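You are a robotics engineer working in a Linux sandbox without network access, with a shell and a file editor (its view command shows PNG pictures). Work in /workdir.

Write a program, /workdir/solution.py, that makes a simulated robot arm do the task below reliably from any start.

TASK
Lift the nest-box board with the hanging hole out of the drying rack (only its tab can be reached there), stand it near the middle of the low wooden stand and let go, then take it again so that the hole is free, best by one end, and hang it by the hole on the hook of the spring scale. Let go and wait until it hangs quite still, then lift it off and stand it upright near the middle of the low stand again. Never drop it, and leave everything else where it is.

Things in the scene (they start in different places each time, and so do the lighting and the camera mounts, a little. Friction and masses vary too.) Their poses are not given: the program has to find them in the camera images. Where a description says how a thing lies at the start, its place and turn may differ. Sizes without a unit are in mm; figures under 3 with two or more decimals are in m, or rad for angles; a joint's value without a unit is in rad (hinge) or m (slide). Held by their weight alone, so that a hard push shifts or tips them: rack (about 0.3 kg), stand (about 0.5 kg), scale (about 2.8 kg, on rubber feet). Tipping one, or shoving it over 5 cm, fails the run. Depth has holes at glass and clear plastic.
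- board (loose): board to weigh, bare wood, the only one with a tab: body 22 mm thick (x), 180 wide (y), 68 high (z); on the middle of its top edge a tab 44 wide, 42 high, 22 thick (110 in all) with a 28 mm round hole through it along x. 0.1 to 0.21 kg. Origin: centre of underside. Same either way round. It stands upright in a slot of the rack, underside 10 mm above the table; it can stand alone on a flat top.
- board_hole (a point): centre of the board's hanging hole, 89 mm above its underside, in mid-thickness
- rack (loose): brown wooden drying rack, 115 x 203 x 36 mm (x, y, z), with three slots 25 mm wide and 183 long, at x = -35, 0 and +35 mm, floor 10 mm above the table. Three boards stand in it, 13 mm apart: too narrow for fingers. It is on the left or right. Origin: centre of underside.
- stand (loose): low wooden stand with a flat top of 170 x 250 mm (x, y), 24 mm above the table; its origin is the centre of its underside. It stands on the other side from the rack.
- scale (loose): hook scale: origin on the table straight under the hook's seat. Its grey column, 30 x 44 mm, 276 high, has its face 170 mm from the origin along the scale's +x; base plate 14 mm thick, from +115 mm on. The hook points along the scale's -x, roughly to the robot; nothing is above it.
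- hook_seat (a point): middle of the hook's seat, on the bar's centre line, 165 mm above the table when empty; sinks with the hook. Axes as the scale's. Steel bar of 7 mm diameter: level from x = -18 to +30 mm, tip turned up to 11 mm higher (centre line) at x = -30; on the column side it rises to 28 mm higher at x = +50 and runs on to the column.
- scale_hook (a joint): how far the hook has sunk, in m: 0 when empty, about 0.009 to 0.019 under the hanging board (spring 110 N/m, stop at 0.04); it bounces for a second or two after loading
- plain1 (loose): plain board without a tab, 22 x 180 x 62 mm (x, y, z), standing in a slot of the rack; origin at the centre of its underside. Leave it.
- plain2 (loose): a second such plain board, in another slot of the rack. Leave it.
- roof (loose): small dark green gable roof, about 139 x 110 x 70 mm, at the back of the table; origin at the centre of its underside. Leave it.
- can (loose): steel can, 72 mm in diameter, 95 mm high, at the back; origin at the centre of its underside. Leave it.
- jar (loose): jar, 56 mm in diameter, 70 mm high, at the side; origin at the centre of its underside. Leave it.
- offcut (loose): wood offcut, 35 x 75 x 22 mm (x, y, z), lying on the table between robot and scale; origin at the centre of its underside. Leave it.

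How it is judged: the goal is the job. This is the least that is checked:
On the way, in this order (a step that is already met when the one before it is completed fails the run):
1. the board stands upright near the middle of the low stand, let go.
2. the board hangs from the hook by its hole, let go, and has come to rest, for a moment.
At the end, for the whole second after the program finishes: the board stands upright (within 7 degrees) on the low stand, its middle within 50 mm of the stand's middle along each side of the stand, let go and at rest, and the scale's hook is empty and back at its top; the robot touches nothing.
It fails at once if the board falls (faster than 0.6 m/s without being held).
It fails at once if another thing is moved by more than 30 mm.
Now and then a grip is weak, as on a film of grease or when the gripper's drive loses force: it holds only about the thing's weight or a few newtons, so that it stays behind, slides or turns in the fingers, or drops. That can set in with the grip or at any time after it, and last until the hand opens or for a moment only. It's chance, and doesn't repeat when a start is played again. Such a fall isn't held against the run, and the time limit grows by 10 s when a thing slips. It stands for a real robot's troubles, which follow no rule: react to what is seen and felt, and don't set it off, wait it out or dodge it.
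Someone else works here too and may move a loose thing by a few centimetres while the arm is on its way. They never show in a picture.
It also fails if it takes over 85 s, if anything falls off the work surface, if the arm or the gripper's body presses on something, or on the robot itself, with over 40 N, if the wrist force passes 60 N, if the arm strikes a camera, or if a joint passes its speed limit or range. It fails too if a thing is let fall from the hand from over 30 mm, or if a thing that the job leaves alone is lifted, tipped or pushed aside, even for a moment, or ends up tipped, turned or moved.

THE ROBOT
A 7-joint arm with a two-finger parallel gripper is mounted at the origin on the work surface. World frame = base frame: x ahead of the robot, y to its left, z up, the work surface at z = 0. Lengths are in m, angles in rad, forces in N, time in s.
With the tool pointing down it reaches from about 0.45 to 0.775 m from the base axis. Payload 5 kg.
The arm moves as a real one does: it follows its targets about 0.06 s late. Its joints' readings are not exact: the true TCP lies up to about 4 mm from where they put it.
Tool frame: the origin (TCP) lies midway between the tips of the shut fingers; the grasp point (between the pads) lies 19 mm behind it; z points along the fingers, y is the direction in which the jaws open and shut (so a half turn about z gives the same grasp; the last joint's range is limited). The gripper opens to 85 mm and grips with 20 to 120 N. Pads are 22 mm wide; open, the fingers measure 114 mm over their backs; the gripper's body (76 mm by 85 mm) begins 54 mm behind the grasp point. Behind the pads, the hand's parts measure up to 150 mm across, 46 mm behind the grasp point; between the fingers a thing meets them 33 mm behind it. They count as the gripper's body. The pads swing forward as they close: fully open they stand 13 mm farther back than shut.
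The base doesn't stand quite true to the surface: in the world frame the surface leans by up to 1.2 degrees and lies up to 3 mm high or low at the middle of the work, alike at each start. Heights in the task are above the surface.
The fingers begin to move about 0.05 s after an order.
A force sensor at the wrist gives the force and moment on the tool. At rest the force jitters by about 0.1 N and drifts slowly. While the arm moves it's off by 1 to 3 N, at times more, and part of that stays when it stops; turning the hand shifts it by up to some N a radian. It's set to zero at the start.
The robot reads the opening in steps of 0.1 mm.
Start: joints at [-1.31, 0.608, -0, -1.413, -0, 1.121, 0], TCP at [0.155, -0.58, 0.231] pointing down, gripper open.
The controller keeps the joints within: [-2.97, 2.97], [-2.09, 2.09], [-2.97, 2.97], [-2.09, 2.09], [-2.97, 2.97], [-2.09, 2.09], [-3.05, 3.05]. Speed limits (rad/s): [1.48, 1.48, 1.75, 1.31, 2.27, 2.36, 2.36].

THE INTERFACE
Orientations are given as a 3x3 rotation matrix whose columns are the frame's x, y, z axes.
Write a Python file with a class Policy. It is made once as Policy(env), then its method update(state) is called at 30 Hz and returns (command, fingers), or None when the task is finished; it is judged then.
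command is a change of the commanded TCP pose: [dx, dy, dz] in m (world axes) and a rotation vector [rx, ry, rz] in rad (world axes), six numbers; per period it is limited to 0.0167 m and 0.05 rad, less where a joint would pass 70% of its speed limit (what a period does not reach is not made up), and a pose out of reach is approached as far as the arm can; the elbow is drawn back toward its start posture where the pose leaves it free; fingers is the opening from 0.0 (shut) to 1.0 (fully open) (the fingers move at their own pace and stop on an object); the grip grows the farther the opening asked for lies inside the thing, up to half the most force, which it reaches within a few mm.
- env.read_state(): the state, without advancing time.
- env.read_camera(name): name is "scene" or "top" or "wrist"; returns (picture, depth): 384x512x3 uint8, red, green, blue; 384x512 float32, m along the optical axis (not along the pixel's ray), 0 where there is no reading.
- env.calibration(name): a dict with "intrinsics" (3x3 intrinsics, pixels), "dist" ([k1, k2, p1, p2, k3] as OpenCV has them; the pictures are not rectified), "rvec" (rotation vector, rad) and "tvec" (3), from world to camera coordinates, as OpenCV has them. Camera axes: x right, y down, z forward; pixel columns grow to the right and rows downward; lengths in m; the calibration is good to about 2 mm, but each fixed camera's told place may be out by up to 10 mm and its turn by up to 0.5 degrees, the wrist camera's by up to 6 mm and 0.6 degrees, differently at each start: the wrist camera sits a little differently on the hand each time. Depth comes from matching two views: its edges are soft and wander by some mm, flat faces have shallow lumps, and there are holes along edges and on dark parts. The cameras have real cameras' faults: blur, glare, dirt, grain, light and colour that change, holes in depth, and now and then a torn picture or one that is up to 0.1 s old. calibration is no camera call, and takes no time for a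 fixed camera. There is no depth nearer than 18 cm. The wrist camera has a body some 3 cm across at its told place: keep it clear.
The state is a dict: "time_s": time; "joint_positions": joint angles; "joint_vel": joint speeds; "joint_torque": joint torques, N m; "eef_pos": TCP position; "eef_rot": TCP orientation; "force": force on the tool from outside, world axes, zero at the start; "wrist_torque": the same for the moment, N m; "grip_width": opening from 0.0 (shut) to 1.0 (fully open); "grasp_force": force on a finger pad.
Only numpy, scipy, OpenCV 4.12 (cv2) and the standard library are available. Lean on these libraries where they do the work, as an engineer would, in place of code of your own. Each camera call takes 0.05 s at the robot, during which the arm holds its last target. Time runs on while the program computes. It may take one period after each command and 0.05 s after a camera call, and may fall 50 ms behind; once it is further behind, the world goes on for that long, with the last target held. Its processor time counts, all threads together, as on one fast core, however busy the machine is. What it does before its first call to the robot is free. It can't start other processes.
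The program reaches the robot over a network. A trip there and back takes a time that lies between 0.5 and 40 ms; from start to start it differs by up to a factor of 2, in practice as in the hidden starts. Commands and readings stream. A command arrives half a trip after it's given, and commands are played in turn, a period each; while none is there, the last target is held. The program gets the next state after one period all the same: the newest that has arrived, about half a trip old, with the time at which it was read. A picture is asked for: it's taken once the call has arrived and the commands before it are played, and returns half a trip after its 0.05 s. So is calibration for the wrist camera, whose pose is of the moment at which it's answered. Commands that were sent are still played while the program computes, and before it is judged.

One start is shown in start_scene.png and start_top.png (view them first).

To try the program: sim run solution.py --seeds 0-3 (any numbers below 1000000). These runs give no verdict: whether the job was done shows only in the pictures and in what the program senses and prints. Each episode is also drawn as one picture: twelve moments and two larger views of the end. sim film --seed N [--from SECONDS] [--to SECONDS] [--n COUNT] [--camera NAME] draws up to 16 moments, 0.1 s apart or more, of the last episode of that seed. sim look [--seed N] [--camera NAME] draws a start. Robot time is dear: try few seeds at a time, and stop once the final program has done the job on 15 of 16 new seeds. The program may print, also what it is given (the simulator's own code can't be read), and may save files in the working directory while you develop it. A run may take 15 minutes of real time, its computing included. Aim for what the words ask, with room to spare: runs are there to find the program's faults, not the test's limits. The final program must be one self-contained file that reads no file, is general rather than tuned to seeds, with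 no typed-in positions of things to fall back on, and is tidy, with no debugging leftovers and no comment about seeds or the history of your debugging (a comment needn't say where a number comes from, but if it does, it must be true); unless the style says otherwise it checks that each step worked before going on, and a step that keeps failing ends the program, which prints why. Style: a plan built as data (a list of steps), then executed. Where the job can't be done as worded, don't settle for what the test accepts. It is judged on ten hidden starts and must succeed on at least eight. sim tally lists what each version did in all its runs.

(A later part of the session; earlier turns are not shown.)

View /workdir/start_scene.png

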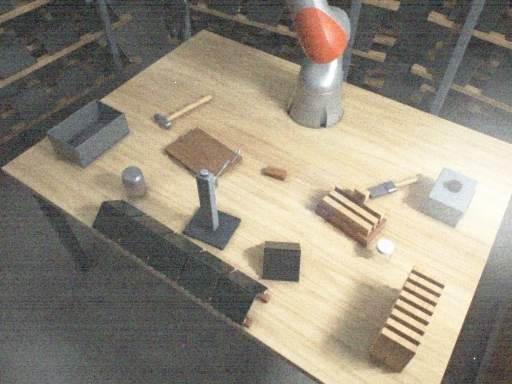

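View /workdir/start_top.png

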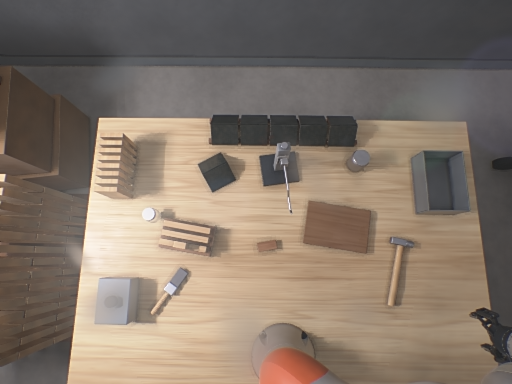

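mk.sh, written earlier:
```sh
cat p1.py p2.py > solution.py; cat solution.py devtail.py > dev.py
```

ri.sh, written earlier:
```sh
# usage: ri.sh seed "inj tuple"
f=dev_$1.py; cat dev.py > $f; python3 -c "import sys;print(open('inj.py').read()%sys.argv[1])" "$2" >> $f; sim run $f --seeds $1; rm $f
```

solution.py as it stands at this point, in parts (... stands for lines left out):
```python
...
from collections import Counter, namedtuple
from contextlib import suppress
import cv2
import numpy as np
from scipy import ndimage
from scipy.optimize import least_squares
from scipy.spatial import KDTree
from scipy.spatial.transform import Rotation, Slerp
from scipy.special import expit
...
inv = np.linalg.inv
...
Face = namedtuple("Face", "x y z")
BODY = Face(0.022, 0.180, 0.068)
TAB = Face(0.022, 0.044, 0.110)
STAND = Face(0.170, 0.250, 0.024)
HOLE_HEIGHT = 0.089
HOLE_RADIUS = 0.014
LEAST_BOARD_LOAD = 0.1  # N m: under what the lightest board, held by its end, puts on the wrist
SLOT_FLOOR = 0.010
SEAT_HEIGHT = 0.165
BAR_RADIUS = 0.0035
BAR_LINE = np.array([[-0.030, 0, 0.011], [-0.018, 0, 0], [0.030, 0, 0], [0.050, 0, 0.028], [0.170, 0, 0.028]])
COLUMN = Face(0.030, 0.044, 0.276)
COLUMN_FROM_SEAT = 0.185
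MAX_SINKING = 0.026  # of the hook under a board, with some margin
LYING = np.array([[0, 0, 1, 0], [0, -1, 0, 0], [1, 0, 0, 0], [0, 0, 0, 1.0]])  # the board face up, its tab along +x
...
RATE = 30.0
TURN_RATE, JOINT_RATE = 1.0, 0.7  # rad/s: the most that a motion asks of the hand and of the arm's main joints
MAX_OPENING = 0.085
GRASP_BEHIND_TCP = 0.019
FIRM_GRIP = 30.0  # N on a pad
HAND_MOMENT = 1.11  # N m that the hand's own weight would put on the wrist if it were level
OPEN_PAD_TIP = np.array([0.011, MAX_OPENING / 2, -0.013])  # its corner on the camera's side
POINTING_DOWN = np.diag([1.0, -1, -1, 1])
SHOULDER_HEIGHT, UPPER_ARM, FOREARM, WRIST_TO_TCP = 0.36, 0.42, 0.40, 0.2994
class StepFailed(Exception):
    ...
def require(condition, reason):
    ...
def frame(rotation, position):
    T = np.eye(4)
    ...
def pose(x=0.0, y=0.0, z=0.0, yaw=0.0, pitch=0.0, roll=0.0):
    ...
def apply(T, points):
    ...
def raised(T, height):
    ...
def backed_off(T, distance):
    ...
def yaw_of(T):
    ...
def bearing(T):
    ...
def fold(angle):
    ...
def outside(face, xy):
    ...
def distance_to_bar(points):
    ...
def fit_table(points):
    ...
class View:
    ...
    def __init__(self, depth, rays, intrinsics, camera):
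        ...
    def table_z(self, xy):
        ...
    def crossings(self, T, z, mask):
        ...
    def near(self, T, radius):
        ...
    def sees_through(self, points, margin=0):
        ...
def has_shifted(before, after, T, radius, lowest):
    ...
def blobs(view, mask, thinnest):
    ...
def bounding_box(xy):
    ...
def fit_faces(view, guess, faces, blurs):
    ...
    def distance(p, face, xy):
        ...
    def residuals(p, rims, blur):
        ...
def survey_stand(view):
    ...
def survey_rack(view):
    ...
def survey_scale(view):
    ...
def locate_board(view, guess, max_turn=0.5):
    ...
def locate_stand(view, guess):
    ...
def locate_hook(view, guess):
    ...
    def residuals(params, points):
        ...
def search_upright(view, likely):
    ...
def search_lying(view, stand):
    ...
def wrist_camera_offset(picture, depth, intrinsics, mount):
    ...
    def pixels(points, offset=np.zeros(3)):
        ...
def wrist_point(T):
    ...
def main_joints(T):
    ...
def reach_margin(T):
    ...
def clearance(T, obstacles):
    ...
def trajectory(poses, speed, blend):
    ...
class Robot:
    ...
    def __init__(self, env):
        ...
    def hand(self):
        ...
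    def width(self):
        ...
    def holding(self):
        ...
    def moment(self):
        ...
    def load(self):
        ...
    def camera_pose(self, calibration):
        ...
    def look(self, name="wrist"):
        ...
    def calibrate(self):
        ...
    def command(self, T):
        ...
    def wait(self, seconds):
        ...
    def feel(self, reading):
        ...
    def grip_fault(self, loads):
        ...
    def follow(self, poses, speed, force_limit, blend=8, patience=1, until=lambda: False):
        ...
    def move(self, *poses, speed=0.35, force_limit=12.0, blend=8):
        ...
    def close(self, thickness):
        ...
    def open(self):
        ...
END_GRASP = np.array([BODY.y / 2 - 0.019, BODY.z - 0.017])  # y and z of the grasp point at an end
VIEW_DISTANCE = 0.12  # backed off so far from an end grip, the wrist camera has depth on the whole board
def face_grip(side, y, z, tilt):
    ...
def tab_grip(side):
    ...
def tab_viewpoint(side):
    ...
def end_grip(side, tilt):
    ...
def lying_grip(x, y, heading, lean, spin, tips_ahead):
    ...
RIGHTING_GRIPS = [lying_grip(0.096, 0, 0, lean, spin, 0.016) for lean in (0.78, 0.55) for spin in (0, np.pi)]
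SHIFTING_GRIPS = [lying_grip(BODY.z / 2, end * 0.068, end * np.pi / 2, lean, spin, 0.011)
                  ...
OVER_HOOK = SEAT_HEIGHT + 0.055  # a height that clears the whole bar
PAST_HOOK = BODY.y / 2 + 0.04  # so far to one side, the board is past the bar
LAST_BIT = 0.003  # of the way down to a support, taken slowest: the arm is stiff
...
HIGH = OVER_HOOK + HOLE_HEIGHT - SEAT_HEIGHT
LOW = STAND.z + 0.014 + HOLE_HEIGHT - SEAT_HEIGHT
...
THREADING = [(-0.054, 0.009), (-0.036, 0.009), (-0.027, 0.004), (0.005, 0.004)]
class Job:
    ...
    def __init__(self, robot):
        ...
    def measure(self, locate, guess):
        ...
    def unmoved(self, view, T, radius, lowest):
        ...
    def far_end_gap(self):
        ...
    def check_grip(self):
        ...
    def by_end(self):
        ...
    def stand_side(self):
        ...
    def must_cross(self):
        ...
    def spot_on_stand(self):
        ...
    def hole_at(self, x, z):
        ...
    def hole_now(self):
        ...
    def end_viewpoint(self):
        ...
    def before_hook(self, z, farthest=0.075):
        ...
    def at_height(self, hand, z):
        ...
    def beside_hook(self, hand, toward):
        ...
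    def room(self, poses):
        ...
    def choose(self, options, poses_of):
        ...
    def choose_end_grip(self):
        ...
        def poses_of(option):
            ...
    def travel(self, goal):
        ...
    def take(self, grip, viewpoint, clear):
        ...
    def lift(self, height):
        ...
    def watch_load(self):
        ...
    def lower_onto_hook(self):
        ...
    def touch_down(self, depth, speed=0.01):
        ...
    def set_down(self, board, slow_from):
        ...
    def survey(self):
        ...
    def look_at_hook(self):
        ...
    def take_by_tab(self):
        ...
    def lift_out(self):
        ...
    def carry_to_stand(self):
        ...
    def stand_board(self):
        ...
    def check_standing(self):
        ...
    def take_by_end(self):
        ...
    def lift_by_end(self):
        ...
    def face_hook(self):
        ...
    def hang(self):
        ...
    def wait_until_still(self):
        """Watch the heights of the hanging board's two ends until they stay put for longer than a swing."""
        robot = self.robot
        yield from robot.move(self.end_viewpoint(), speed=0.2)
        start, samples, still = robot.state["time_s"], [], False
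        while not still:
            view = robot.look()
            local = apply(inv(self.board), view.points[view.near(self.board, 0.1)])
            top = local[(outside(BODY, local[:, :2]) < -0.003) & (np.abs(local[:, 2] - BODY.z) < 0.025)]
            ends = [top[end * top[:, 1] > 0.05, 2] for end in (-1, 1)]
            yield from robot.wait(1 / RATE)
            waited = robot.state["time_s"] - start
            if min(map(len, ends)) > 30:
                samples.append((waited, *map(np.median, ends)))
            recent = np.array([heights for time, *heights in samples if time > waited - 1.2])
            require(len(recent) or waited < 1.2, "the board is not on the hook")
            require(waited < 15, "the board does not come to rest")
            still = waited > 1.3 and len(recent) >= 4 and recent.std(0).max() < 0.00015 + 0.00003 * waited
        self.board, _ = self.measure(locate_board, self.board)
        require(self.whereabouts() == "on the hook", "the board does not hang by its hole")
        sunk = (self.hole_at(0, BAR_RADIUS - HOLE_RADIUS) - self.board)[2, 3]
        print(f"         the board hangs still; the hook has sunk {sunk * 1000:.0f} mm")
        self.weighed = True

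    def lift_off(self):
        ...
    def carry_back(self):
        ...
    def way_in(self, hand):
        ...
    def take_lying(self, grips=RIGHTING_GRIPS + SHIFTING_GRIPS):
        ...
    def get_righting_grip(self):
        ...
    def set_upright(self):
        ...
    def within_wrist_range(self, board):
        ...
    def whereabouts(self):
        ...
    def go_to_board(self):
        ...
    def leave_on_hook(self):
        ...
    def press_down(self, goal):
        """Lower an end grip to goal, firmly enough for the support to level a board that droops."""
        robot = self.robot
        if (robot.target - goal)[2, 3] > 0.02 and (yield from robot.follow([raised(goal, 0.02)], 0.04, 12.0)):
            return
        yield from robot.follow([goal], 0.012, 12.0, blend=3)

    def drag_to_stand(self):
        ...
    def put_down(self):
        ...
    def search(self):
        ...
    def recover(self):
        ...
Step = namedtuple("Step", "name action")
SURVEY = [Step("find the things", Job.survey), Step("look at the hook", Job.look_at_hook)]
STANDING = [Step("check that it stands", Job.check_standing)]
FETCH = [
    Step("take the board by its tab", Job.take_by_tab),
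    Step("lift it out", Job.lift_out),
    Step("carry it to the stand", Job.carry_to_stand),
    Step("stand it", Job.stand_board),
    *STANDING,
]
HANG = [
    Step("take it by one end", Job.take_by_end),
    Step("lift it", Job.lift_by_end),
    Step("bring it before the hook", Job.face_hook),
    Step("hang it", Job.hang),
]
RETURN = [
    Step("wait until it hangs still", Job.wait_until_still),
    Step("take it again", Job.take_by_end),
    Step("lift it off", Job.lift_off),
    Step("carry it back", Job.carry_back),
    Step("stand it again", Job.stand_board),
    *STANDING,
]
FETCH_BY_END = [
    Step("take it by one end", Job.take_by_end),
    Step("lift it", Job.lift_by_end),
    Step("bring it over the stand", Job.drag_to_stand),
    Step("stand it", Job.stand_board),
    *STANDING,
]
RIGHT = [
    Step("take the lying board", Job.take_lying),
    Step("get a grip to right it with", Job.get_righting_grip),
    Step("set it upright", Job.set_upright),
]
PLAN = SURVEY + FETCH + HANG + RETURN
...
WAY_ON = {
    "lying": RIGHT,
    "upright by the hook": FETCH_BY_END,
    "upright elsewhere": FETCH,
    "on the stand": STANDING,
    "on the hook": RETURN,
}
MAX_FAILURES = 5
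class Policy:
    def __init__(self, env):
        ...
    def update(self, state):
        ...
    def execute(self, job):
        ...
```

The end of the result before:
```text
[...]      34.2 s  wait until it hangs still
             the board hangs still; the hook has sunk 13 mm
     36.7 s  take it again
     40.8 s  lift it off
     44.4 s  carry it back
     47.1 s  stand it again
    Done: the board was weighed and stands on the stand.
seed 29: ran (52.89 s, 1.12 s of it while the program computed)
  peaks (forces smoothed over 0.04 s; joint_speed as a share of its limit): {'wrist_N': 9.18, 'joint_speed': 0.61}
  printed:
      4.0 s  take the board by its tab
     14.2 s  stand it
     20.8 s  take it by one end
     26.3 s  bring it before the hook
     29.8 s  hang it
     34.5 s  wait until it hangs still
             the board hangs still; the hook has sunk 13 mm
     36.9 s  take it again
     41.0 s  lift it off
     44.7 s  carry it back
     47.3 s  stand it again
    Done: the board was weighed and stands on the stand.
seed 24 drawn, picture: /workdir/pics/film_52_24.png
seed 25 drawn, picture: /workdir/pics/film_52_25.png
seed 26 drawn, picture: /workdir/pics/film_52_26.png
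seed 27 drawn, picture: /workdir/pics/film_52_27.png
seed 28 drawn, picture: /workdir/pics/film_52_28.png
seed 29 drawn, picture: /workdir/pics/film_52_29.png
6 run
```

```bash
cd /workdir && sim film --seed 24 --from 37 --to 46 --n 4 --camera wrist; cat devtail.py; cat vw.py; sed -n '/^class View/,/^def /p' p1.py
```

View /workdir/pics/film_52_24.png

```text
picture: /workdir/pics/part_4_24.png

# ---- development wrapper
import pickle, os, sys, time as _t
np.set_printoptions(precision=1,suppress=True,linewidth=170)
_P=Policy
_log=dict(states=[],views=[])
def _sh(T):return np.r_[T[:3,3]*1e3,np.degrees(yaw_of(T))]
_look=Robot.look
def _l(s,name='wrist'):
    v=_look(s,name);v.i=len(_log['views']);_log['views'].append((s.state['time_s'],name,v.depth,v.intrinsics,v.camera,s.hand,_log['im']));return v
Robot.look=_l
_m=Job.measure
def _mm(s,loc,g,*a):
    r=_m(s,loc,g,*a);print('     ',loc.__name__,_sh(r[0]),'guess',_sh(g));return r
Job.measure=_mm
_g=Job.far_end_gap
def _gg(s,*a):
    r=_g(s,*a);_log.setdefault('gaps',[]).append(round(r*1e3,1));return r
Job.far_end_gap=_gg
_hs=has_shifted
def has_shifted(b,a,T,r,lo):
    fr=[];_log.setdefault('pairs',[]).append((b.i,a.i,T,r,lo))
    for x,y in((b,a),(a,b)):
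        p=x.points[x.near(T,r)&(x.height>lo)][::3];fr.append(round(100*float(y.sees_through(p,1).mean()),1) if len(p)>100 else -1)
    _log.setdefault('shift',[]).append(fr);return _hs(b,a,T,r,lo)
class _Env:
    def __init__(s,e):s.e=e
    def __getattr__(s,k):return getattr(s.e,k)
    def read_camera(s,n):
        r=s.e.read_camera(n);_log['im']=r[0];return r
_J=Job.__init__
def _ji(s,r):_J(s,r);_log['job']=s
Job.__init__=_ji
def _inject(s,st,r):return r
class Policy(_P):
    def __init__(s,env):super().__init__(_Env(env))
    def update(s,st):
        r=_inject(s,st,super().update(st));_log['states'].append((st,s.robot.target,s.robot.opening))
        if r is None:
            j=_log.pop('job');_log['level']=s.robot.level;_log['rays']=s.robot.rays;_log['info']={k:v for k,v in vars(j).items() if k not in('robot','obstacles','scale_view')}
            q=np.array([x[0]['joint_positions'] for x in _log['states']])
            print('side',j.side,j.tilt,'off',s.robot.camera_offset*1e3,'qmax',np.abs(q).max(0).round(2).tolist())
            print('gaps',[float(x) for x in _log.get('gaps',[])]);print('shift',_log.get('shift'))
            _log['views']=[(t,n,cv2.imencode('.png',(d*1e4).clip(0,65535).astype(np.uint16))[1],K,c,h,cv2.imencode('.jpg',im)[1]) for t,n,d,K,c,h,im in _log['views']]
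            f=f'data/r{int(_t.time()*10)%10**7}_{len(os.listdir("data"))}.pkl';print(f);pickle.dump(_log,open(f,'wb'))
        return r
import pickle,sys
from solution import *
from viz import hcol
def load(f):
    L=pickle.load(open(f,'rb'));V=[]
    for t,n,d,K,c,h,im in L['views']: V.append((t,n,cv2.imdecode(d,-1).astype(np.float32)/1e4,K,c,h,cv2.imdecode(im,1)))
    return L,V
def mk(L,v): return View(v[2],L['rays'][v[1]],v[3],v[4])
if __name__=='__main__':
    L,V=load(sys.argv[1]);print([round(v[0],1) for v in V]);o=[]
    for t in map(float,sys.argv[2:]):
        v=min(V,key=lambda v:abs(v[0]-t));w=mk(L,v);o.append(np.hstack([v[6][...,::-1],hcol(w.height,w.valid,-.01,.14)]))
    cv2.imwrite('v1.png',np.vstack(o))
class View:
    """A depth picture as points, with their heights above the table seen in it."""

    def __init__(self, depth, rays, intrinsics, camera):
        self.depth, self.intrinsics, self.camera = depth, intrinsics, camera
        self.valid = depth > 0
        self.rays = rays @ camera[:3, :3].T.astype(np.float32)
        self.points = self.rays * depth[..., None] + camera[:3, 3].astype(np.float32)
        self.table = fit_table(self.points[::4, ::4][self.valid[::4, ::4]])
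        self.height = self.points[..., 2] - self.points[..., :2] @ self.table[:2] - self.table[2]

    def table_z(self, xy):
        return self.table @ [xy[0], xy[1], 1]

    def crossings(self, T, z, mask):
        """Where the rays of the masked pixels cross the level z of the frame T, as x and y in that frame."""
        rays, origin = self.rays[mask] @ T[:3, :3], apply(inv(T), self.camera[:3, 3])
        return origin[:2] + rays[:, :2] * ((z - origin[2]) / rays[:, 2:])

    def near(self, T, radius):
        """Mask of the pixels that show something within radius of the vertical through T."""
        return self.valid & (np.hypot(self.points[..., 0] - T[0, 3], self.points[..., 1] - T[1, 3]) < radius)

    def sees_through(self, points, margin=0):
        """For each point, whether something well behind it is seen in its place (and margin pixels round it)."""
        local = apply(inv(self.camera), points)
        u, v = np.rint((local @ self.intrinsics.T)[:, :2] / local[:, 2:]).T
        nearest = cv2.erode(self.depth, np.ones((2 * margin + 1, 2 * margin + 1)))
        return ndimage.map_coordinates(nearest, [v, u], order=0) > local[:, 2] + 0.008


def has_shifted(before, after, T, radius, lowest):
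```

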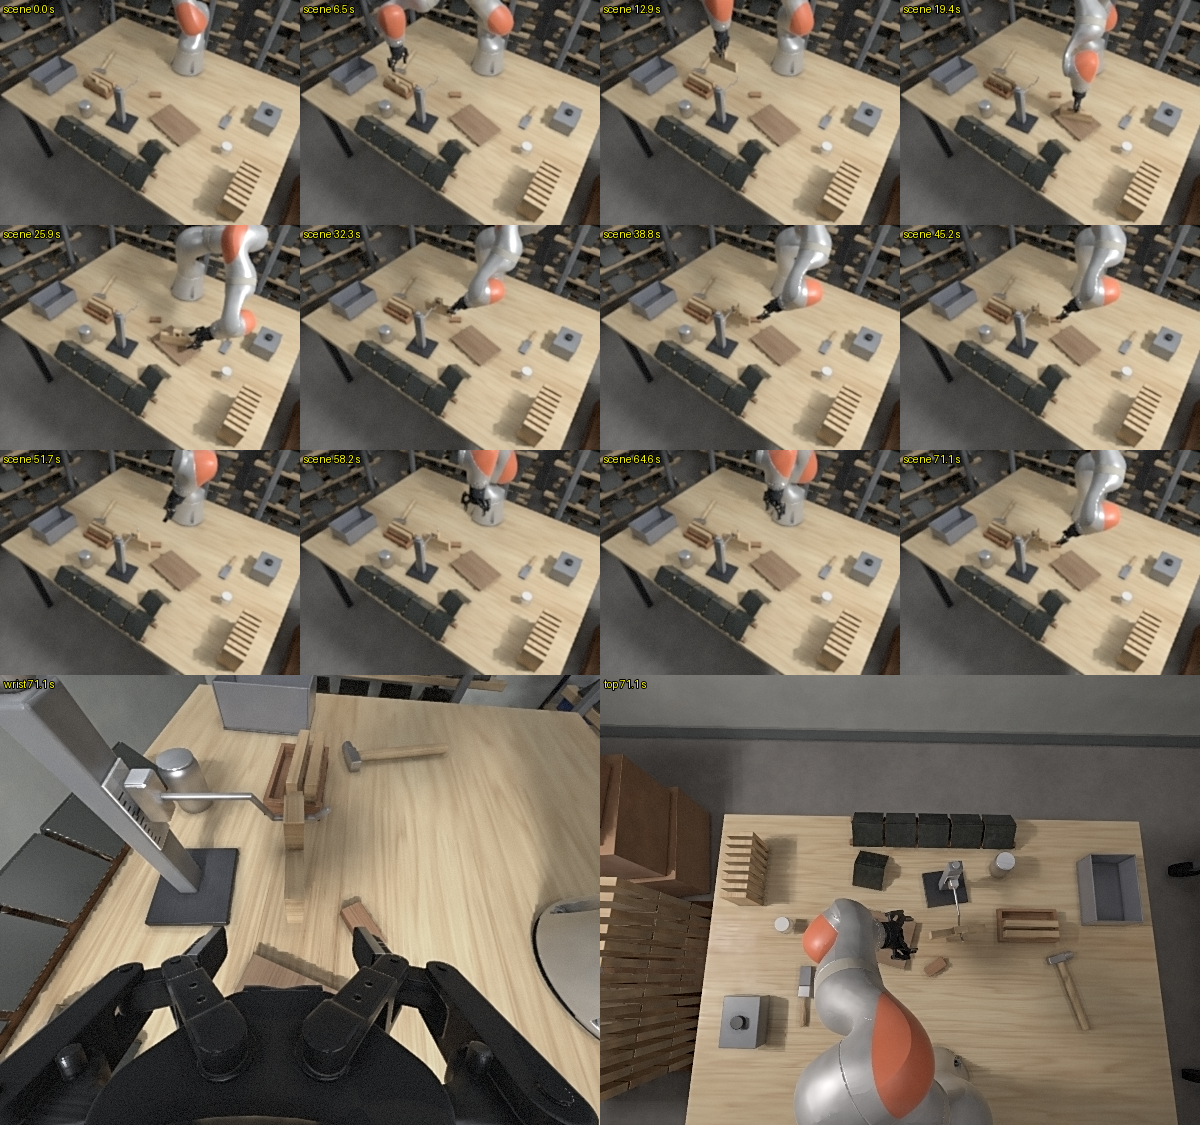

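```bash
cd /workdir && ls -t data/*.pkl | head -30; sed -n '/^def locate_board/,/^def locate_hook/p' p1.py; sed -n '/def unmoved/,/def check_grip/p' p2.py; cat t6.py | head -30
```

```text
data/r2271244_23.pkl
data/r2270444_22.pkl
data/r2269783_21.pkl
data/r2268239_20.pkl
data/r2267809_19.pkl
data/r2264447_18.pkl
data/r2264358_17.pkl
data/r2263771_16.pkl
data/r2263700_15.pkl
data/r2263685_14.pkl
data/r2263607_13.pkl
data/r2262286_20.pkl
data/r2261456_19.pkl
data/r2260169_18.pkl
data/r2257835_15.pkl
data/r2252442_14.pkl
data/e7.pkl
data/e6.pkl
data/s5.pkl
data/s4.pkl
data/s3.pkl
data/s2.pkl
data/s1.pkl
data/s0.pkl
def locate_board(view, guess, max_turn=0.5):
    """Pose of the upright board, from a close view of its tab and top edge."""
    z = view.points[..., 2]
    depth = max(apply(inv(view.camera) @ guess, [0, 0, TAB.z])[2], 0.15)
    thicker_than_bar = round(0.012 * view.intrinsics[0, 0] / depth)
    tab = next(blobs(view, view.near(guess, 0.09) & (np.abs(z - guess[2, 3] - TAB.z) < 0.016), thicker_than_bar), None)
    require(tab is not None, "the board's tab is not where it should be")
    top = np.percentile(tab[:, 2], 65)
    centre = np.r_[tab[tab[:, 2] > top - 0.004, :2].mean(0), top - TAB.z]
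    edge = view.points[view.near(pose(*centre), BODY.y / 2) & (np.abs(z - centre[2] - BODY.z) < 0.004)]
    turned = [pose(*centre, yaw_of(guess) + turn) for turn in np.arange(-max_turn, max_turn, 0.025)]
    best = max(turned, key=lambda T: np.sum(outside(BODY, apply(inv(T), edge)[:, :2]) < 0))
    local = apply(inv(best), view.points[view.near(best, BODY.y / 2)])
    edge = local[(outside(BODY, local[:, :2]) < -0.004) & (np.abs(local[:, 2] - BODY.z) < 0.015)]
    require(len(edge) > 50, "the board's top edge is not in the picture")
    along, up = cv2.fitLine(edge[:, 1:].astype(np.float32), cv2.DIST_HUBER, 0.001, 1e-4, 1e-4)[:2, 0]
    roll = fold(np.arctan2(up, along))
    if abs(roll) > 0.015:  # more than the camera's own error: on the hook it may hang a little askew
        best = best @ pose(z=TAB.z, roll=roll) @ pose(z=-TAB.z)
    return fit_faces(view, best, (BODY, TAB), (0.0015, 0.001))


def locate_stand(view, guess):
    level = pose(guess[0, 3], guess[1, 3], view.table_z(guess[:2, 3]), yaw_of(guess))
    top = view.points[view.near(guess, 0.1) & (np.abs(view.height - STAND.z) < 0.006)]
    require(len(top) > 200, "the stand is not where it should be")
    level[2, 3] = np.median(top[:, 2]) - STAND.z
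    return fit_faces(view, level, (STAND,), (0.012, 0.005, 0.002))


def locate_hook(view, guess):
    def unmoved(self, view, T, radius, lowest):
        return any(not has_shifted(view, self.robot.look(), T, radius, lowest) for _ in range(2))

    def far_end_gap(self):
        """By how much (m) the held board's far end, which is too near to have depth, falls short in the picture."""
        x, y = np.meshgrid([-0.004, 0, 0.004], np.arange(0.03, BODY.y / 2, 0.0005))
        line = np.c_[x.ravel(), -self.side * y.ravel(), np.full(x.size, BODY.z)]
        return self.robot.look().sees_through(apply(self.robot.hand @ inv(self.grip), line)).mean() * np.ptp(y)

    def check_grip(self):
from vw import *
import glob,time
np.set_printoptions(precision=1,suppress=True,linewidth=170)
sh=lambda T:np.r_[T[:3,3]*1e3,np.degrees(yaw_of(T))]
for f in sorted(glob.glob('data/r22*')):
    L,V=load(f);seat=L['info']['seat'];S=L['states']
    o=[]
    for v in V[:6]:
        if v[1]=='top':
            w=mk(L,v);r=''
            for g in(survey_stand,survey_rack,survey_scale):
                try:T=g(w);r+='.'
                except StepFailed:r+='X'
            o.append(r+str(sh((inv(seat)@T))))
    print(f,o[-1],[x[:3] for x in o])
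    H=[];n=0
    for v in V:
        if v[1]!='wrist' or v[0]<30:continue
        w=mk(L,v)
        if not .3<v[4][2,3]<.36:continue
        try:b=locate_board(w,seat@pose(.005,0,-.113))
        except StepFailed:continue
        if abs(b[2,3]-.05)>.012:continue
        n+=search_upright(w,[seat@pose(.005,0,-.116)]) is not None
        l=apply(inv(b),w.points[w.near(b,.1)]);top=l[(outside(BODY,l[:,:2])<-.003)&(abs(l[:,2]-BODY.z)<.02)]
        H.append([b[2,3]*1e3]+[(np.median(top[e*top[:,1]>.05,2])+b[2,3]-BODY.z)*1e3 for e in(-1,1)])
    H=np.array(H)
    if len(H):print('    hanging n',len(H),'found',n,'z/ends',H.mean(0),'std/10',H.std(0)*10)
```

```bash
cd /workdir && cat > t7.py <<'E'
from vw import *
import glob
np.set_printoptions(precision=2,suppress=True,linewidth=170)
for f in sorted(glob.glob('data/r22*')):
    L,V=load(f);seat=L['info']['seat']
    H=[];b0=None;last=None
    for v in V:
        if v[1]!='wrist' or v[0]<30 or not .3<v[4][2,3]<.36:continue
        w=mk(L,v)
        if b0 is None:
            try:b=locate_board(w,seat@pose(.005,0,-.113))
            except StepFailed:continue
            if abs(b[2,3]-.05)>.012:continue
            b0=b;t0=v[0];c0=v[4]
        if v[0]>t0+2.2 or np.abs(v[4]-c0).max()>.004:continue
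        l=apply(inv(b0),w.points[w.near(b0,.1)]);side=L['info']['side']
        top=l[(outside(BODY,l[:,:2])<-.003)&(abs(l[:,2]-BODY.z)<.025)]
        tab=l[(outside(TAB,l[:,:2])<-.004)&(abs(l[:,2]-TAB.z)<.015)]
        e=[top[side*top[:,1]>.05,2],top[-side*top[:,1]>.05,2],tab[:,2]]
        H.append([np.median(x)*1e3 for x in e]+[len(x) for x in e])
    H=np.array(H)
    if len(H):print(f,L['info']['tilt'],len(H),'std near/far/tab',H[2:,:3].std(0),'n',H[:,3:].min(0))
E
python3 t7.py 2>&1 | grep -v Warn; sed -n '/^def fit_faces/,/^def /p' p1.py
```

```text
data/r2257835_15.pkl 0.52 10 std near/far/tab [0.03 0.09 0.02] n [352. 170. 320.]
data/r2262286_20.pkl 0.52 16 std near/far/tab [2.03 2.17 0.06] n [349. 124. 315.]
data/r2263607_13.pkl 0.52 11 std near/far/tab [0.06 0.08 0.04] n [332. 183. 296.]
data/r2263685_14.pkl 0.52 12 std near/far/tab [0.05 0.1  0.02] n [341. 165. 320.]
data/r2263700_15.pkl 0.52 12 std near/far/tab [0.03 0.08 0.06] n [343. 165. 328.]
data/r2263771_16.pkl 0.52 14 std near/far/tab [0.23 0.25 0.05] n [355. 154. 341.]
data/r2264358_17.pkl 0.52 11 std near/far/tab [0.04 0.06 0.04] n [369. 172. 331.]
data/r2264447_18.pkl 0.52 12 std near/far/tab [0.05 0.1  0.04] n [343. 170. 327.]
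data/r2267809_19.pkl 0.52 12 std near/far/tab [0.06 0.09 0.04] n [363. 170. 352.]
data/r2269783_21.pkl 0.35 10 std near/far/tab [0.06 0.03 0.04] n [374. 329. 412.]
data/r2270444_22.pkl 0.52 12 std near/far/tab [0.16 0.13 0.04] n [343. 171. 335.]
data/r2271244_23.pkl 0.52 13 std near/far/tab [0.08 0.07 0.05] n [335. 176. 331.]
def fit_faces(view, guess, faces, blurs):
    """Shift and turn a guessed pose until the faces cover the pixels seen at their heights."""
    params = np.zeros(3)
    around = view.near(guess, 0.3)
    z = apply(inv(guess), view.points[around])[:, 2]
    samples = []
    for face in faces:
        unhidden = z < face.z + 0.005
        samples.append((face, view.crossings(guess, face.z, around)[unhidden], z[unhidden] > face.z - 0.004))

    def distance(p, face, xy):
        c, s = np.cos(p[2]), np.sin(p[2])
        return outside(face, (xy - p[:2]) @ np.array([[c, -s], [s, c]]))

    def residuals(p, rims, blur):
        return np.concatenate([expit(-distance(p, face, xy) / blur) - on_face for face, xy, on_face in rims])

    for blur in blurs:
        rims = []
        for face, xy, on_face in samples:
            rim = np.flatnonzero(np.abs(distance(params, face, xy)) < 6 * blur)
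            require(len(rim) > 50, "too little of the thing is in the picture")
            rim = rim[::1 + len(rim) // 3000]
            rims.append((face, xy[rim], on_face[rim]))
        params = least_squares(residuals, params, args=(rims, blur), x_scale=[1, 1, 10], max_nfev=15).x
    for face, xy, on_face in samples:
        beyond = distance(params, face, xy)
        within, round_it = on_face[beyond < -0.003], on_face[(beyond > 0.004) & (beyond < 0.01)]
        require(len(within) > 20 and within.mean() > 0.75 and round_it.sum() <= 0.35 * len(round_it),
                "the thing's shape does not match the picture")
    return guess @ pose(*params[:2], 0, params[2])


def survey_stand(view):
```

```bash
cd /workdir && python3 - <<'E'
s=open('p2.py').read()
def rep(a,b):
    global s
    assert s.count(a)==1,a
    s=s.replace(a,b)
rep('''        """Watch the heights of the hanging board's two ends until they stay put for longer than a swing."""''',
'''        """Watch the heights of the hanging board's tab and near end until they stay put for longer than a swing."""''')
rep('''            top = local[(outside(BODY, local[:, :2]) < -0.003) & (np.abs(local[:, 2] - BODY.z) < 0.025)]
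            ends = [top[end * top[:, 1] > 0.05, 2] for end in (-1, 1)]
''','''            tab, edge = (local[(outside(face, local[:, :2]) < -0.004) & (np.abs(local[:, 2] - face.z) < 0.02)]
                         for face in (TAB, BODY))
            marks = tab[:, 2], edge[self.side * edge[:, 1] > 0.05, 2]
''')
rep('''            if min(map(len, ends)) > 30:
                samples.append((waited, *map(np.median, ends)))
''','''            if min(map(len, marks)) > 30:
                samples.append((waited, *map(np.median, marks)))
''')
open('p2.py','w').write(s)
E
sh mk.sh; sim run dev.py --seeds 24
```

```text
seed 24: ran (54.13 s, 1.03 s of it while the program computed)
  peaks (forces smoothed over 0.04 s; joint_speed as a share of its limit): {'wrist_N': 10.73, 'joint_speed': 0.7}; upsets: ['stand was moved 35 mm at 14.0 s']
  printed:
      0.0 s  find the things
      0.7 s  look at the hook
          locate_hook [491.7 -81.1 163.    9.6] guess [482.2 -63.  165.   10.3]
      3.8 s  take the board by its tab
          locate_board [ 567.  -337.7    4.7   -0.2] guess [ 560.  -322.2   10.     0.7]
      9.8 s  lift it out
     11.7 s  carry it to the stand
     14.6 s  stand it
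          locate_stand [485.1 196.   -5.  -14.7] guess [511.6 227.4   0.  -14. ]
     22.5 s  check that it stands
          locate_board [487.  194.4  22.6  19.8] guess [485.1 196.   19.   19.7]
          locate_stand [487.3 193.8  -2.2 -14.6] guess [485.1 196.   -5.  -14.7]
     22.5 s  take it by one end
          locate_board [487.1 194.8  22.8  20. ] guess [487.  194.4  22.6  19.8]
     26.8 s  lift it
     27.9 s  bring it before the hook
     31.5 s  hang it
     36.2 s  wait until it hangs still
          locate_board [497.1 -77.7  52.1   9.3] guess [496.7 -80.2  48.5   9.6]
             the board hangs still; the hook has sunk 11 mm
     38.5 s  take it again
          locate_board [496.7 -77.4  51.9   9.1] guess [497.1 -77.7  52.1   9.3]
     42.5 s  lift it off
     46.1 s  carry it back
     48.8 s  stand it again
          locate_stand [486.8 192.8  -2.1 -15.2] guess [487.3 193.8  -2.2 -14.6]
     52.0 s  check that it stands
          locate_board [488.5 192.   22.7  19.4] guess [486.8 192.8  21.9  19.2]
          locate_stand [487.6 193.7  -2.3 -14.8] guess [486.8 192.8  -2.1 -15.2]
    Done: the board was weighed and stands on the stand.
    side 1.0 0.78 off [-3.1  4.7 -0.3] qmax [1.31, 1.04, 0.53, 2.07, 0.86, 1.37, 2.48]
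    gaps [0.0, 0.0, 0.0, 0.0, 0.0, 0.0, 0.0, 0.0, 0.0, 0.0, 0.0, 0.0, 0.0]
    shift [[0.2, 0.4], [0.0, 0.0], [0.0, 0.0], [0.0, -1], [0.1, 0.0], [0.2, 0.0], [0.0, 0.0], [0.1, -1]]
    data/r2278171_24.pkl
seed 24 drawn, picture: /workdir/pics/film_53_24.png
1 run
```

```bash
cd /workdir && cat > rf.sh <<'E'
sim run solution.py --seeds $1 > run_$1.txt
grep -E -B1 "failed|Giving|moved:|Error|Traceback" run_$1.txt | grep -v '^--' | head -0
awk '/^seed .*: /{print} /peaks/{sub(/.*limit\): /,"   ");print} /failed|Giving|moved: |the board is|Error|Traceback/{print prev; print} /Done|sunk/{print} {prev=$0}' run_$1.txt
E
sh rf.sh 30-35
```

```text
seed 30: ran (52.47 s, 1.2 s of it while the program computed)
   {'wrist_N': 12.11, 'joint_speed': 0.69}
             the board hangs still; the hook has sunk 15 mm
    Done: the board was weighed and stands on the stand.
seed 31: ran (52.25 s, 1.17 s of it while the program computed)
   {'wrist_N': 10.18, 'joint_speed': 0.68}; upsets: ['stand was moved 18 mm at 13.6 s']
             the board hangs still; the hook has sunk 10 mm
    Done: the board was weighed and stands on the stand.
seed 32: ran (66.21 s, 1.16 s of it while the program computed)
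   {'wrist_N': 6.69, 'joint_speed': 0.7}
             the board hangs still; the hook has sunk 15 mm
     43.5 s  lift it off
             failed: the board slipped in the fingers
     44.9 s  put the board down and find it
             the board is on the hook
             the board hangs still; the hook has sunk 15 mm
    Done: the board was weighed and stands on the stand.
seed 33: ran (51.97 s, 0.69 s of it while the program computed)
   {'wrist_N': 15.15, 'joint_speed': 0.69}; upsets: ['stand was moved 18 mm at 13.9 s']
             the board hangs still; the hook has sunk 11 mm
    Done: the board was weighed and stands on the stand.
seed 34: ran (53.39 s, 1.56 s of it while the program computed)
   {'wrist_N': 9.82, 'joint_speed': 0.66}
             the board hangs still; the hook has sunk 16 mm
    Done: the board was weighed and stands on the stand.
seed 35: ran (63.86 s, 1.56 s of it while the program computed)
   {'wrist_N': 39.58, 'joint_speed': 0.69}; upsets: ['stand was moved 22 mm at 3.4 s']
             the board hangs still; the hook has sunk 18 mm
     41.5 s  lift it off
             failed: the grip went weak
     41.9 s  put the board down and find it
             the board is on the hook
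             the board hangs still; the hook has sunk 18 mm
     54.0 s  carry it back
             failed: the board turned in the fingers
     54.9 s  put the board down and find it
             the board is on the stand
    Done: the board was weighed and stands on the stand.
seed 30 drawn, picture: /workdir/pics/film_59_30.png
seed 31 drawn, picture: /workdir/pics/film_59_31.png
seed 32 drawn, picture: /workdir/pics/film_59_32.png
seed 33 drawn, picture: /workdir/pics/film_59_33.png
seed 34 drawn, picture: /workdir/pics/film_59_34.png
seed 35 drawn, picture: /workdir/pics/film_59_35.png
```

```bash
cd /workdir && sed -n '/^seed 35: /,$p' run_30-35.txt; sim tally | tail -4; sim film --seed 35 --from 53.5 --to 62 --n 16 --camera wrist; sim film --seed 35 --from 53.5 --to 62 --n 16 --camera scene
```

```text
seed 35: ran (63.86 s, 1.56 s of it while the program computed)
  peaks (forces smoothed over 0.04 s; joint_speed as a share of its limit): {'wrist_N': 39.58, 'joint_speed': 0.69}; upsets: ['stand was moved 22 mm at 3.4 s']
  printed:
      0.0 s  find the things
      0.7 s  look at the hook
      3.7 s  take the board by its tab
      9.9 s  lift it out
     11.8 s  carry it to the stand
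     15.2 s  stand it
     21.7 s  check that it stands
     21.7 s  take it by one end
     26.2 s  lift it
     27.3 s  bring it before the hook
     30.2 s  hang it
     35.0 s  wait until it hangs still
             the board hangs still; the hook has sunk 18 mm
     37.4 s  take it again
     41.5 s  lift it off
             failed: the grip went weak
     41.9 s  put the board down and find it
             the board is on the hook
     44.1 s  wait until it hangs still
             the board hangs still; the hook has sunk 18 mm
     46.1 s  take it again
     50.1 s  lift it off
     54.0 s  carry it back
             failed: the board turned in the fingers
     54.9 s  put the board down and find it
             the board is on the stand
     61.2 s  check that it stands
    Done: the board was weighed and stands on the stand.
seed 30 drawn, picture: /workdir/pics/film_59_30.png
seed 31 drawn, picture: /workdir/pics/film_59_31.png
seed 32 drawn, picture: /workdir/pics/film_59_32.png
seed 33 drawn, picture: /workdir/pics/film_59_33.png
seed 34 drawn, picture: /workdir/pics/film_59_34.png
seed 35 drawn, picture: /workdir/pics/film_59_35.png
6 run
version 23, dev_15.py: 1 runs, on seeds 15; peak wrist force 31 N, highest fall 139 mm, largest shift of a thing to be left alone 0 mm
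version 24, solution.py: 10 runs, on seeds 20-29; peak wrist force 23 N, highest fall 0 mm, largest shift of a thing to be left alone 2 mm
version 25, dev.py: 1 runs, on seeds 24; peak wrist force 11 N, highest fall 0 mm, largest shift of a thing to be left alone 0 mm
version 26, solution.py as it stands: 6 runs, on seeds 30-35; peak wrist force 40 N, highest fall 0 mm, largest shift of a thing to be left alone 0 mm
picture: /workdir/pics/part_5_35.png
picture: /workdir/pics/part_6_35.png
```

View /workdir/pics/part_5_35.png

View /workdir/pics/part_6_35.png

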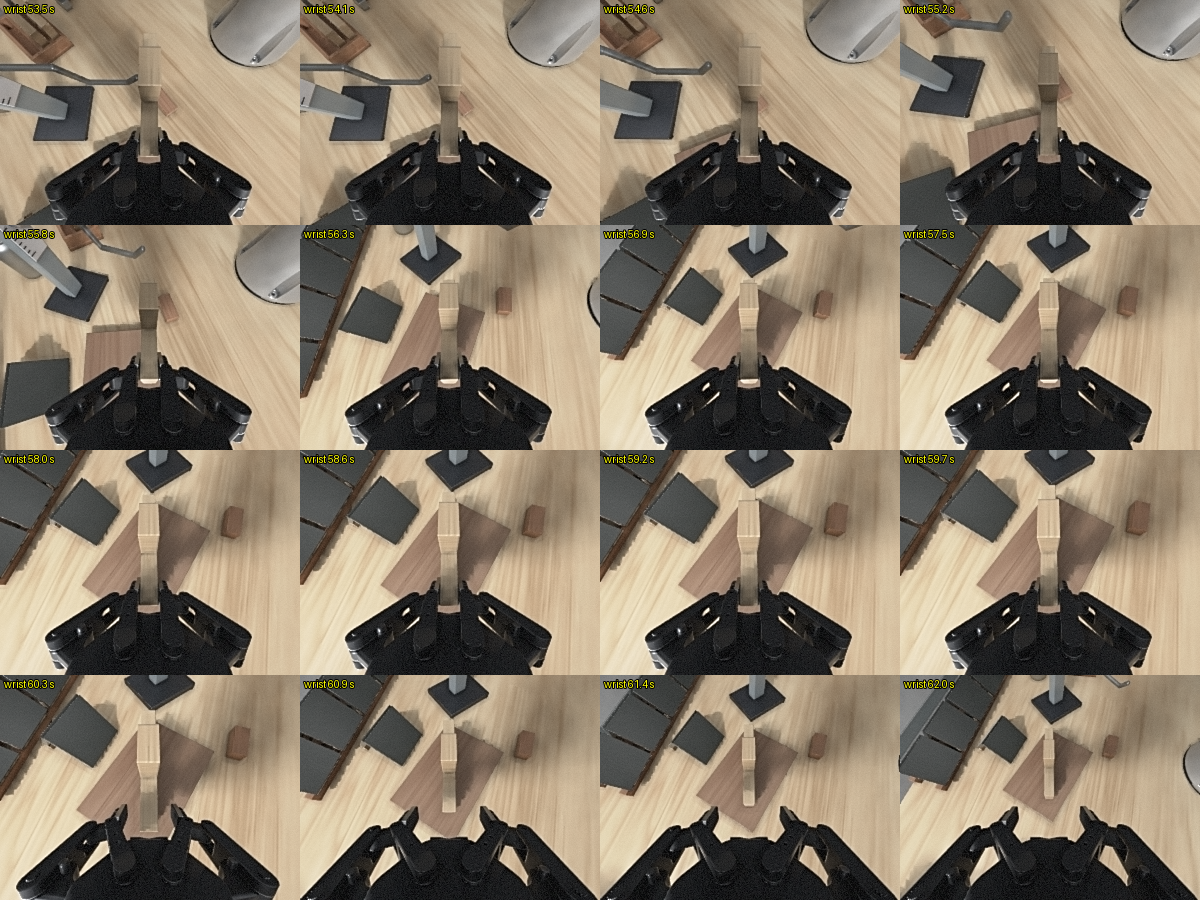

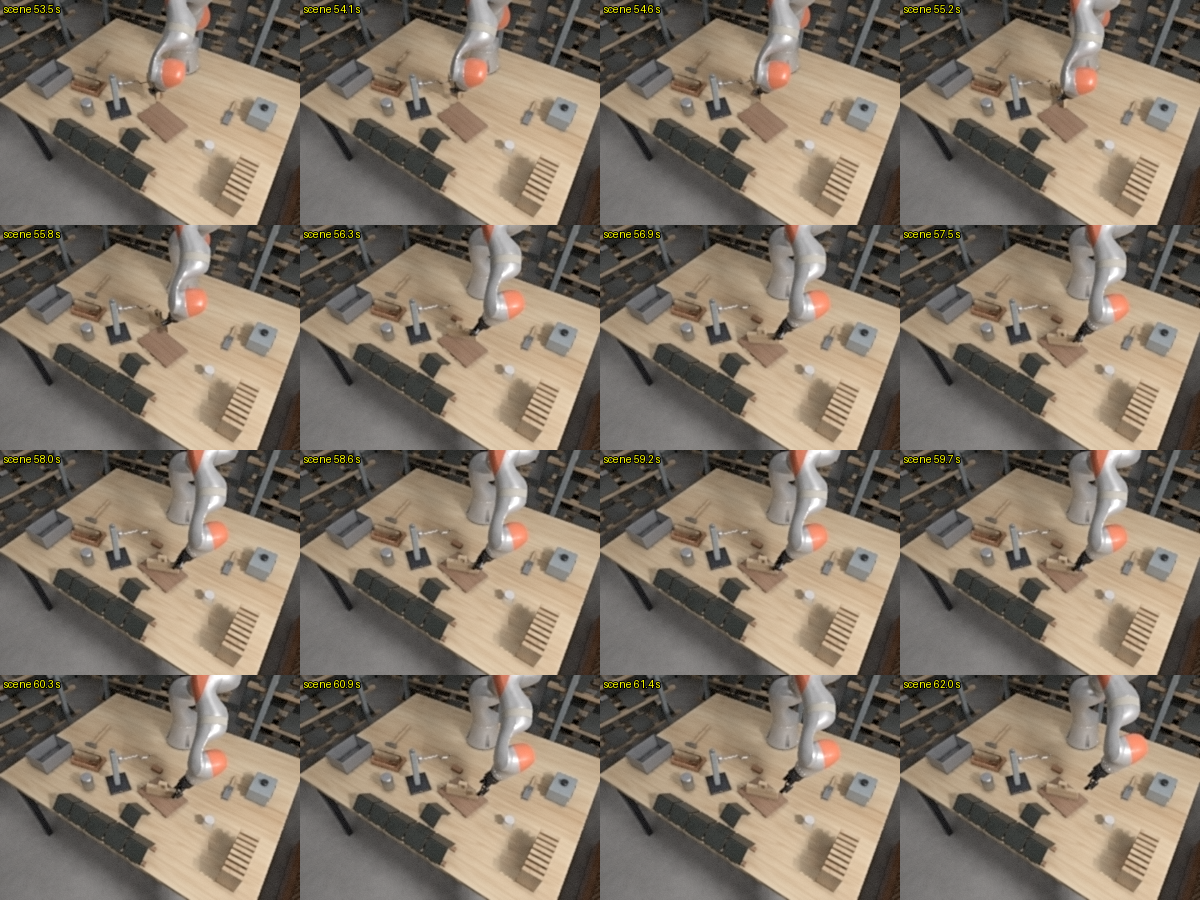

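```bash
cd /workdir && sed -i 's/yield from robot.follow(\[goal\], 0.012, 12.0, blend=3)/yield from robot.follow([goal], 0.007, 12.0, blend=3)/' p2.py && sh mk.sh && grep -n "0.007, 12.0" solution.py; cat ri.sh; sh ri.sh 35 "('carry it back',0.7,'weak',0.35)" | tail -22; cat f.py
```

```text
1054:        yield from robot.follow([goal], 0.007, 12.0, blend=3)
# usage: ri.sh seed "inj tuple"
f=dev_$1.py; cat dev.py > $f; python3 -c "import sys;print(open('inj.py').read()%sys.argv[1])" "$2" >> $f; sim run $f --seeds $1; rm $f
     30.7 s  hang it
     35.5 s  wait until it hangs still
          locate_board [452.2 -17.2  47.3 -37.9] guess [450.4 -17.6  49.4 -37.4]
             the board hangs still; the hook has sunk 18 mm
     37.8 s  take it again
          locate_board [452.3 -17.3  47.3 -37.5] guess [452.2 -17.2  47.3 -37.9]
     41.9 s  lift it off
     45.7 s  carry it back
       >>> inject weak 46.4167
             failed: the grip went weak
     46.8 s  put the board down and find it
             the board is on the stand
     54.2 s  check that it stands
          locate_board [538.7 156.   22.9  15.8] guess [537.4 156.   23.   16.2]
          locate_stand [537.5 155.9  -1.  -15.5] guess [537.4 156.   -1.  -15.6]
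    Done: the board was weighed and stands on the stand.
    side 1.0 0.52 off [ 5.6 -1.2 -2.7] qmax [1.31, 1.02, 0.32, 1.85, 0.5, 1.48, 2.74]
    gaps [0.0, 0.0, 0.0, 0.0, 0.0, 0.0, 0.0, 0.0, 0.0, 0.0, 0.0, 0.0]
    shift [[0.1, 0.1], [0.0, 0.0], [0.2, 0.7], [0.0, -1], [0.6, 0.0], [0.7, 0.0], [0.0, 0.0], [0.2, -1]]
    data/r2280364_25.pkl
seed 35 drawn, picture: /workdir/pics/film_60_35.png
1 run
import pickle,sys,numpy as np
np.set_printoptions(precision=2,suppress=True,linewidth=170)
L=pickle.load(open(sys.argv[1],'rb'));a,b=map(float,sys.argv[2:4])
for st,T,o in L['states']:
    if a<st['time_s']<b: print(round(st['time_s'],2),st['eef_pos']*1e3,o,round(st['grip_width']*85,1),round(st['grasp_force'],1),st['force'],st['wrist_torque'])
```

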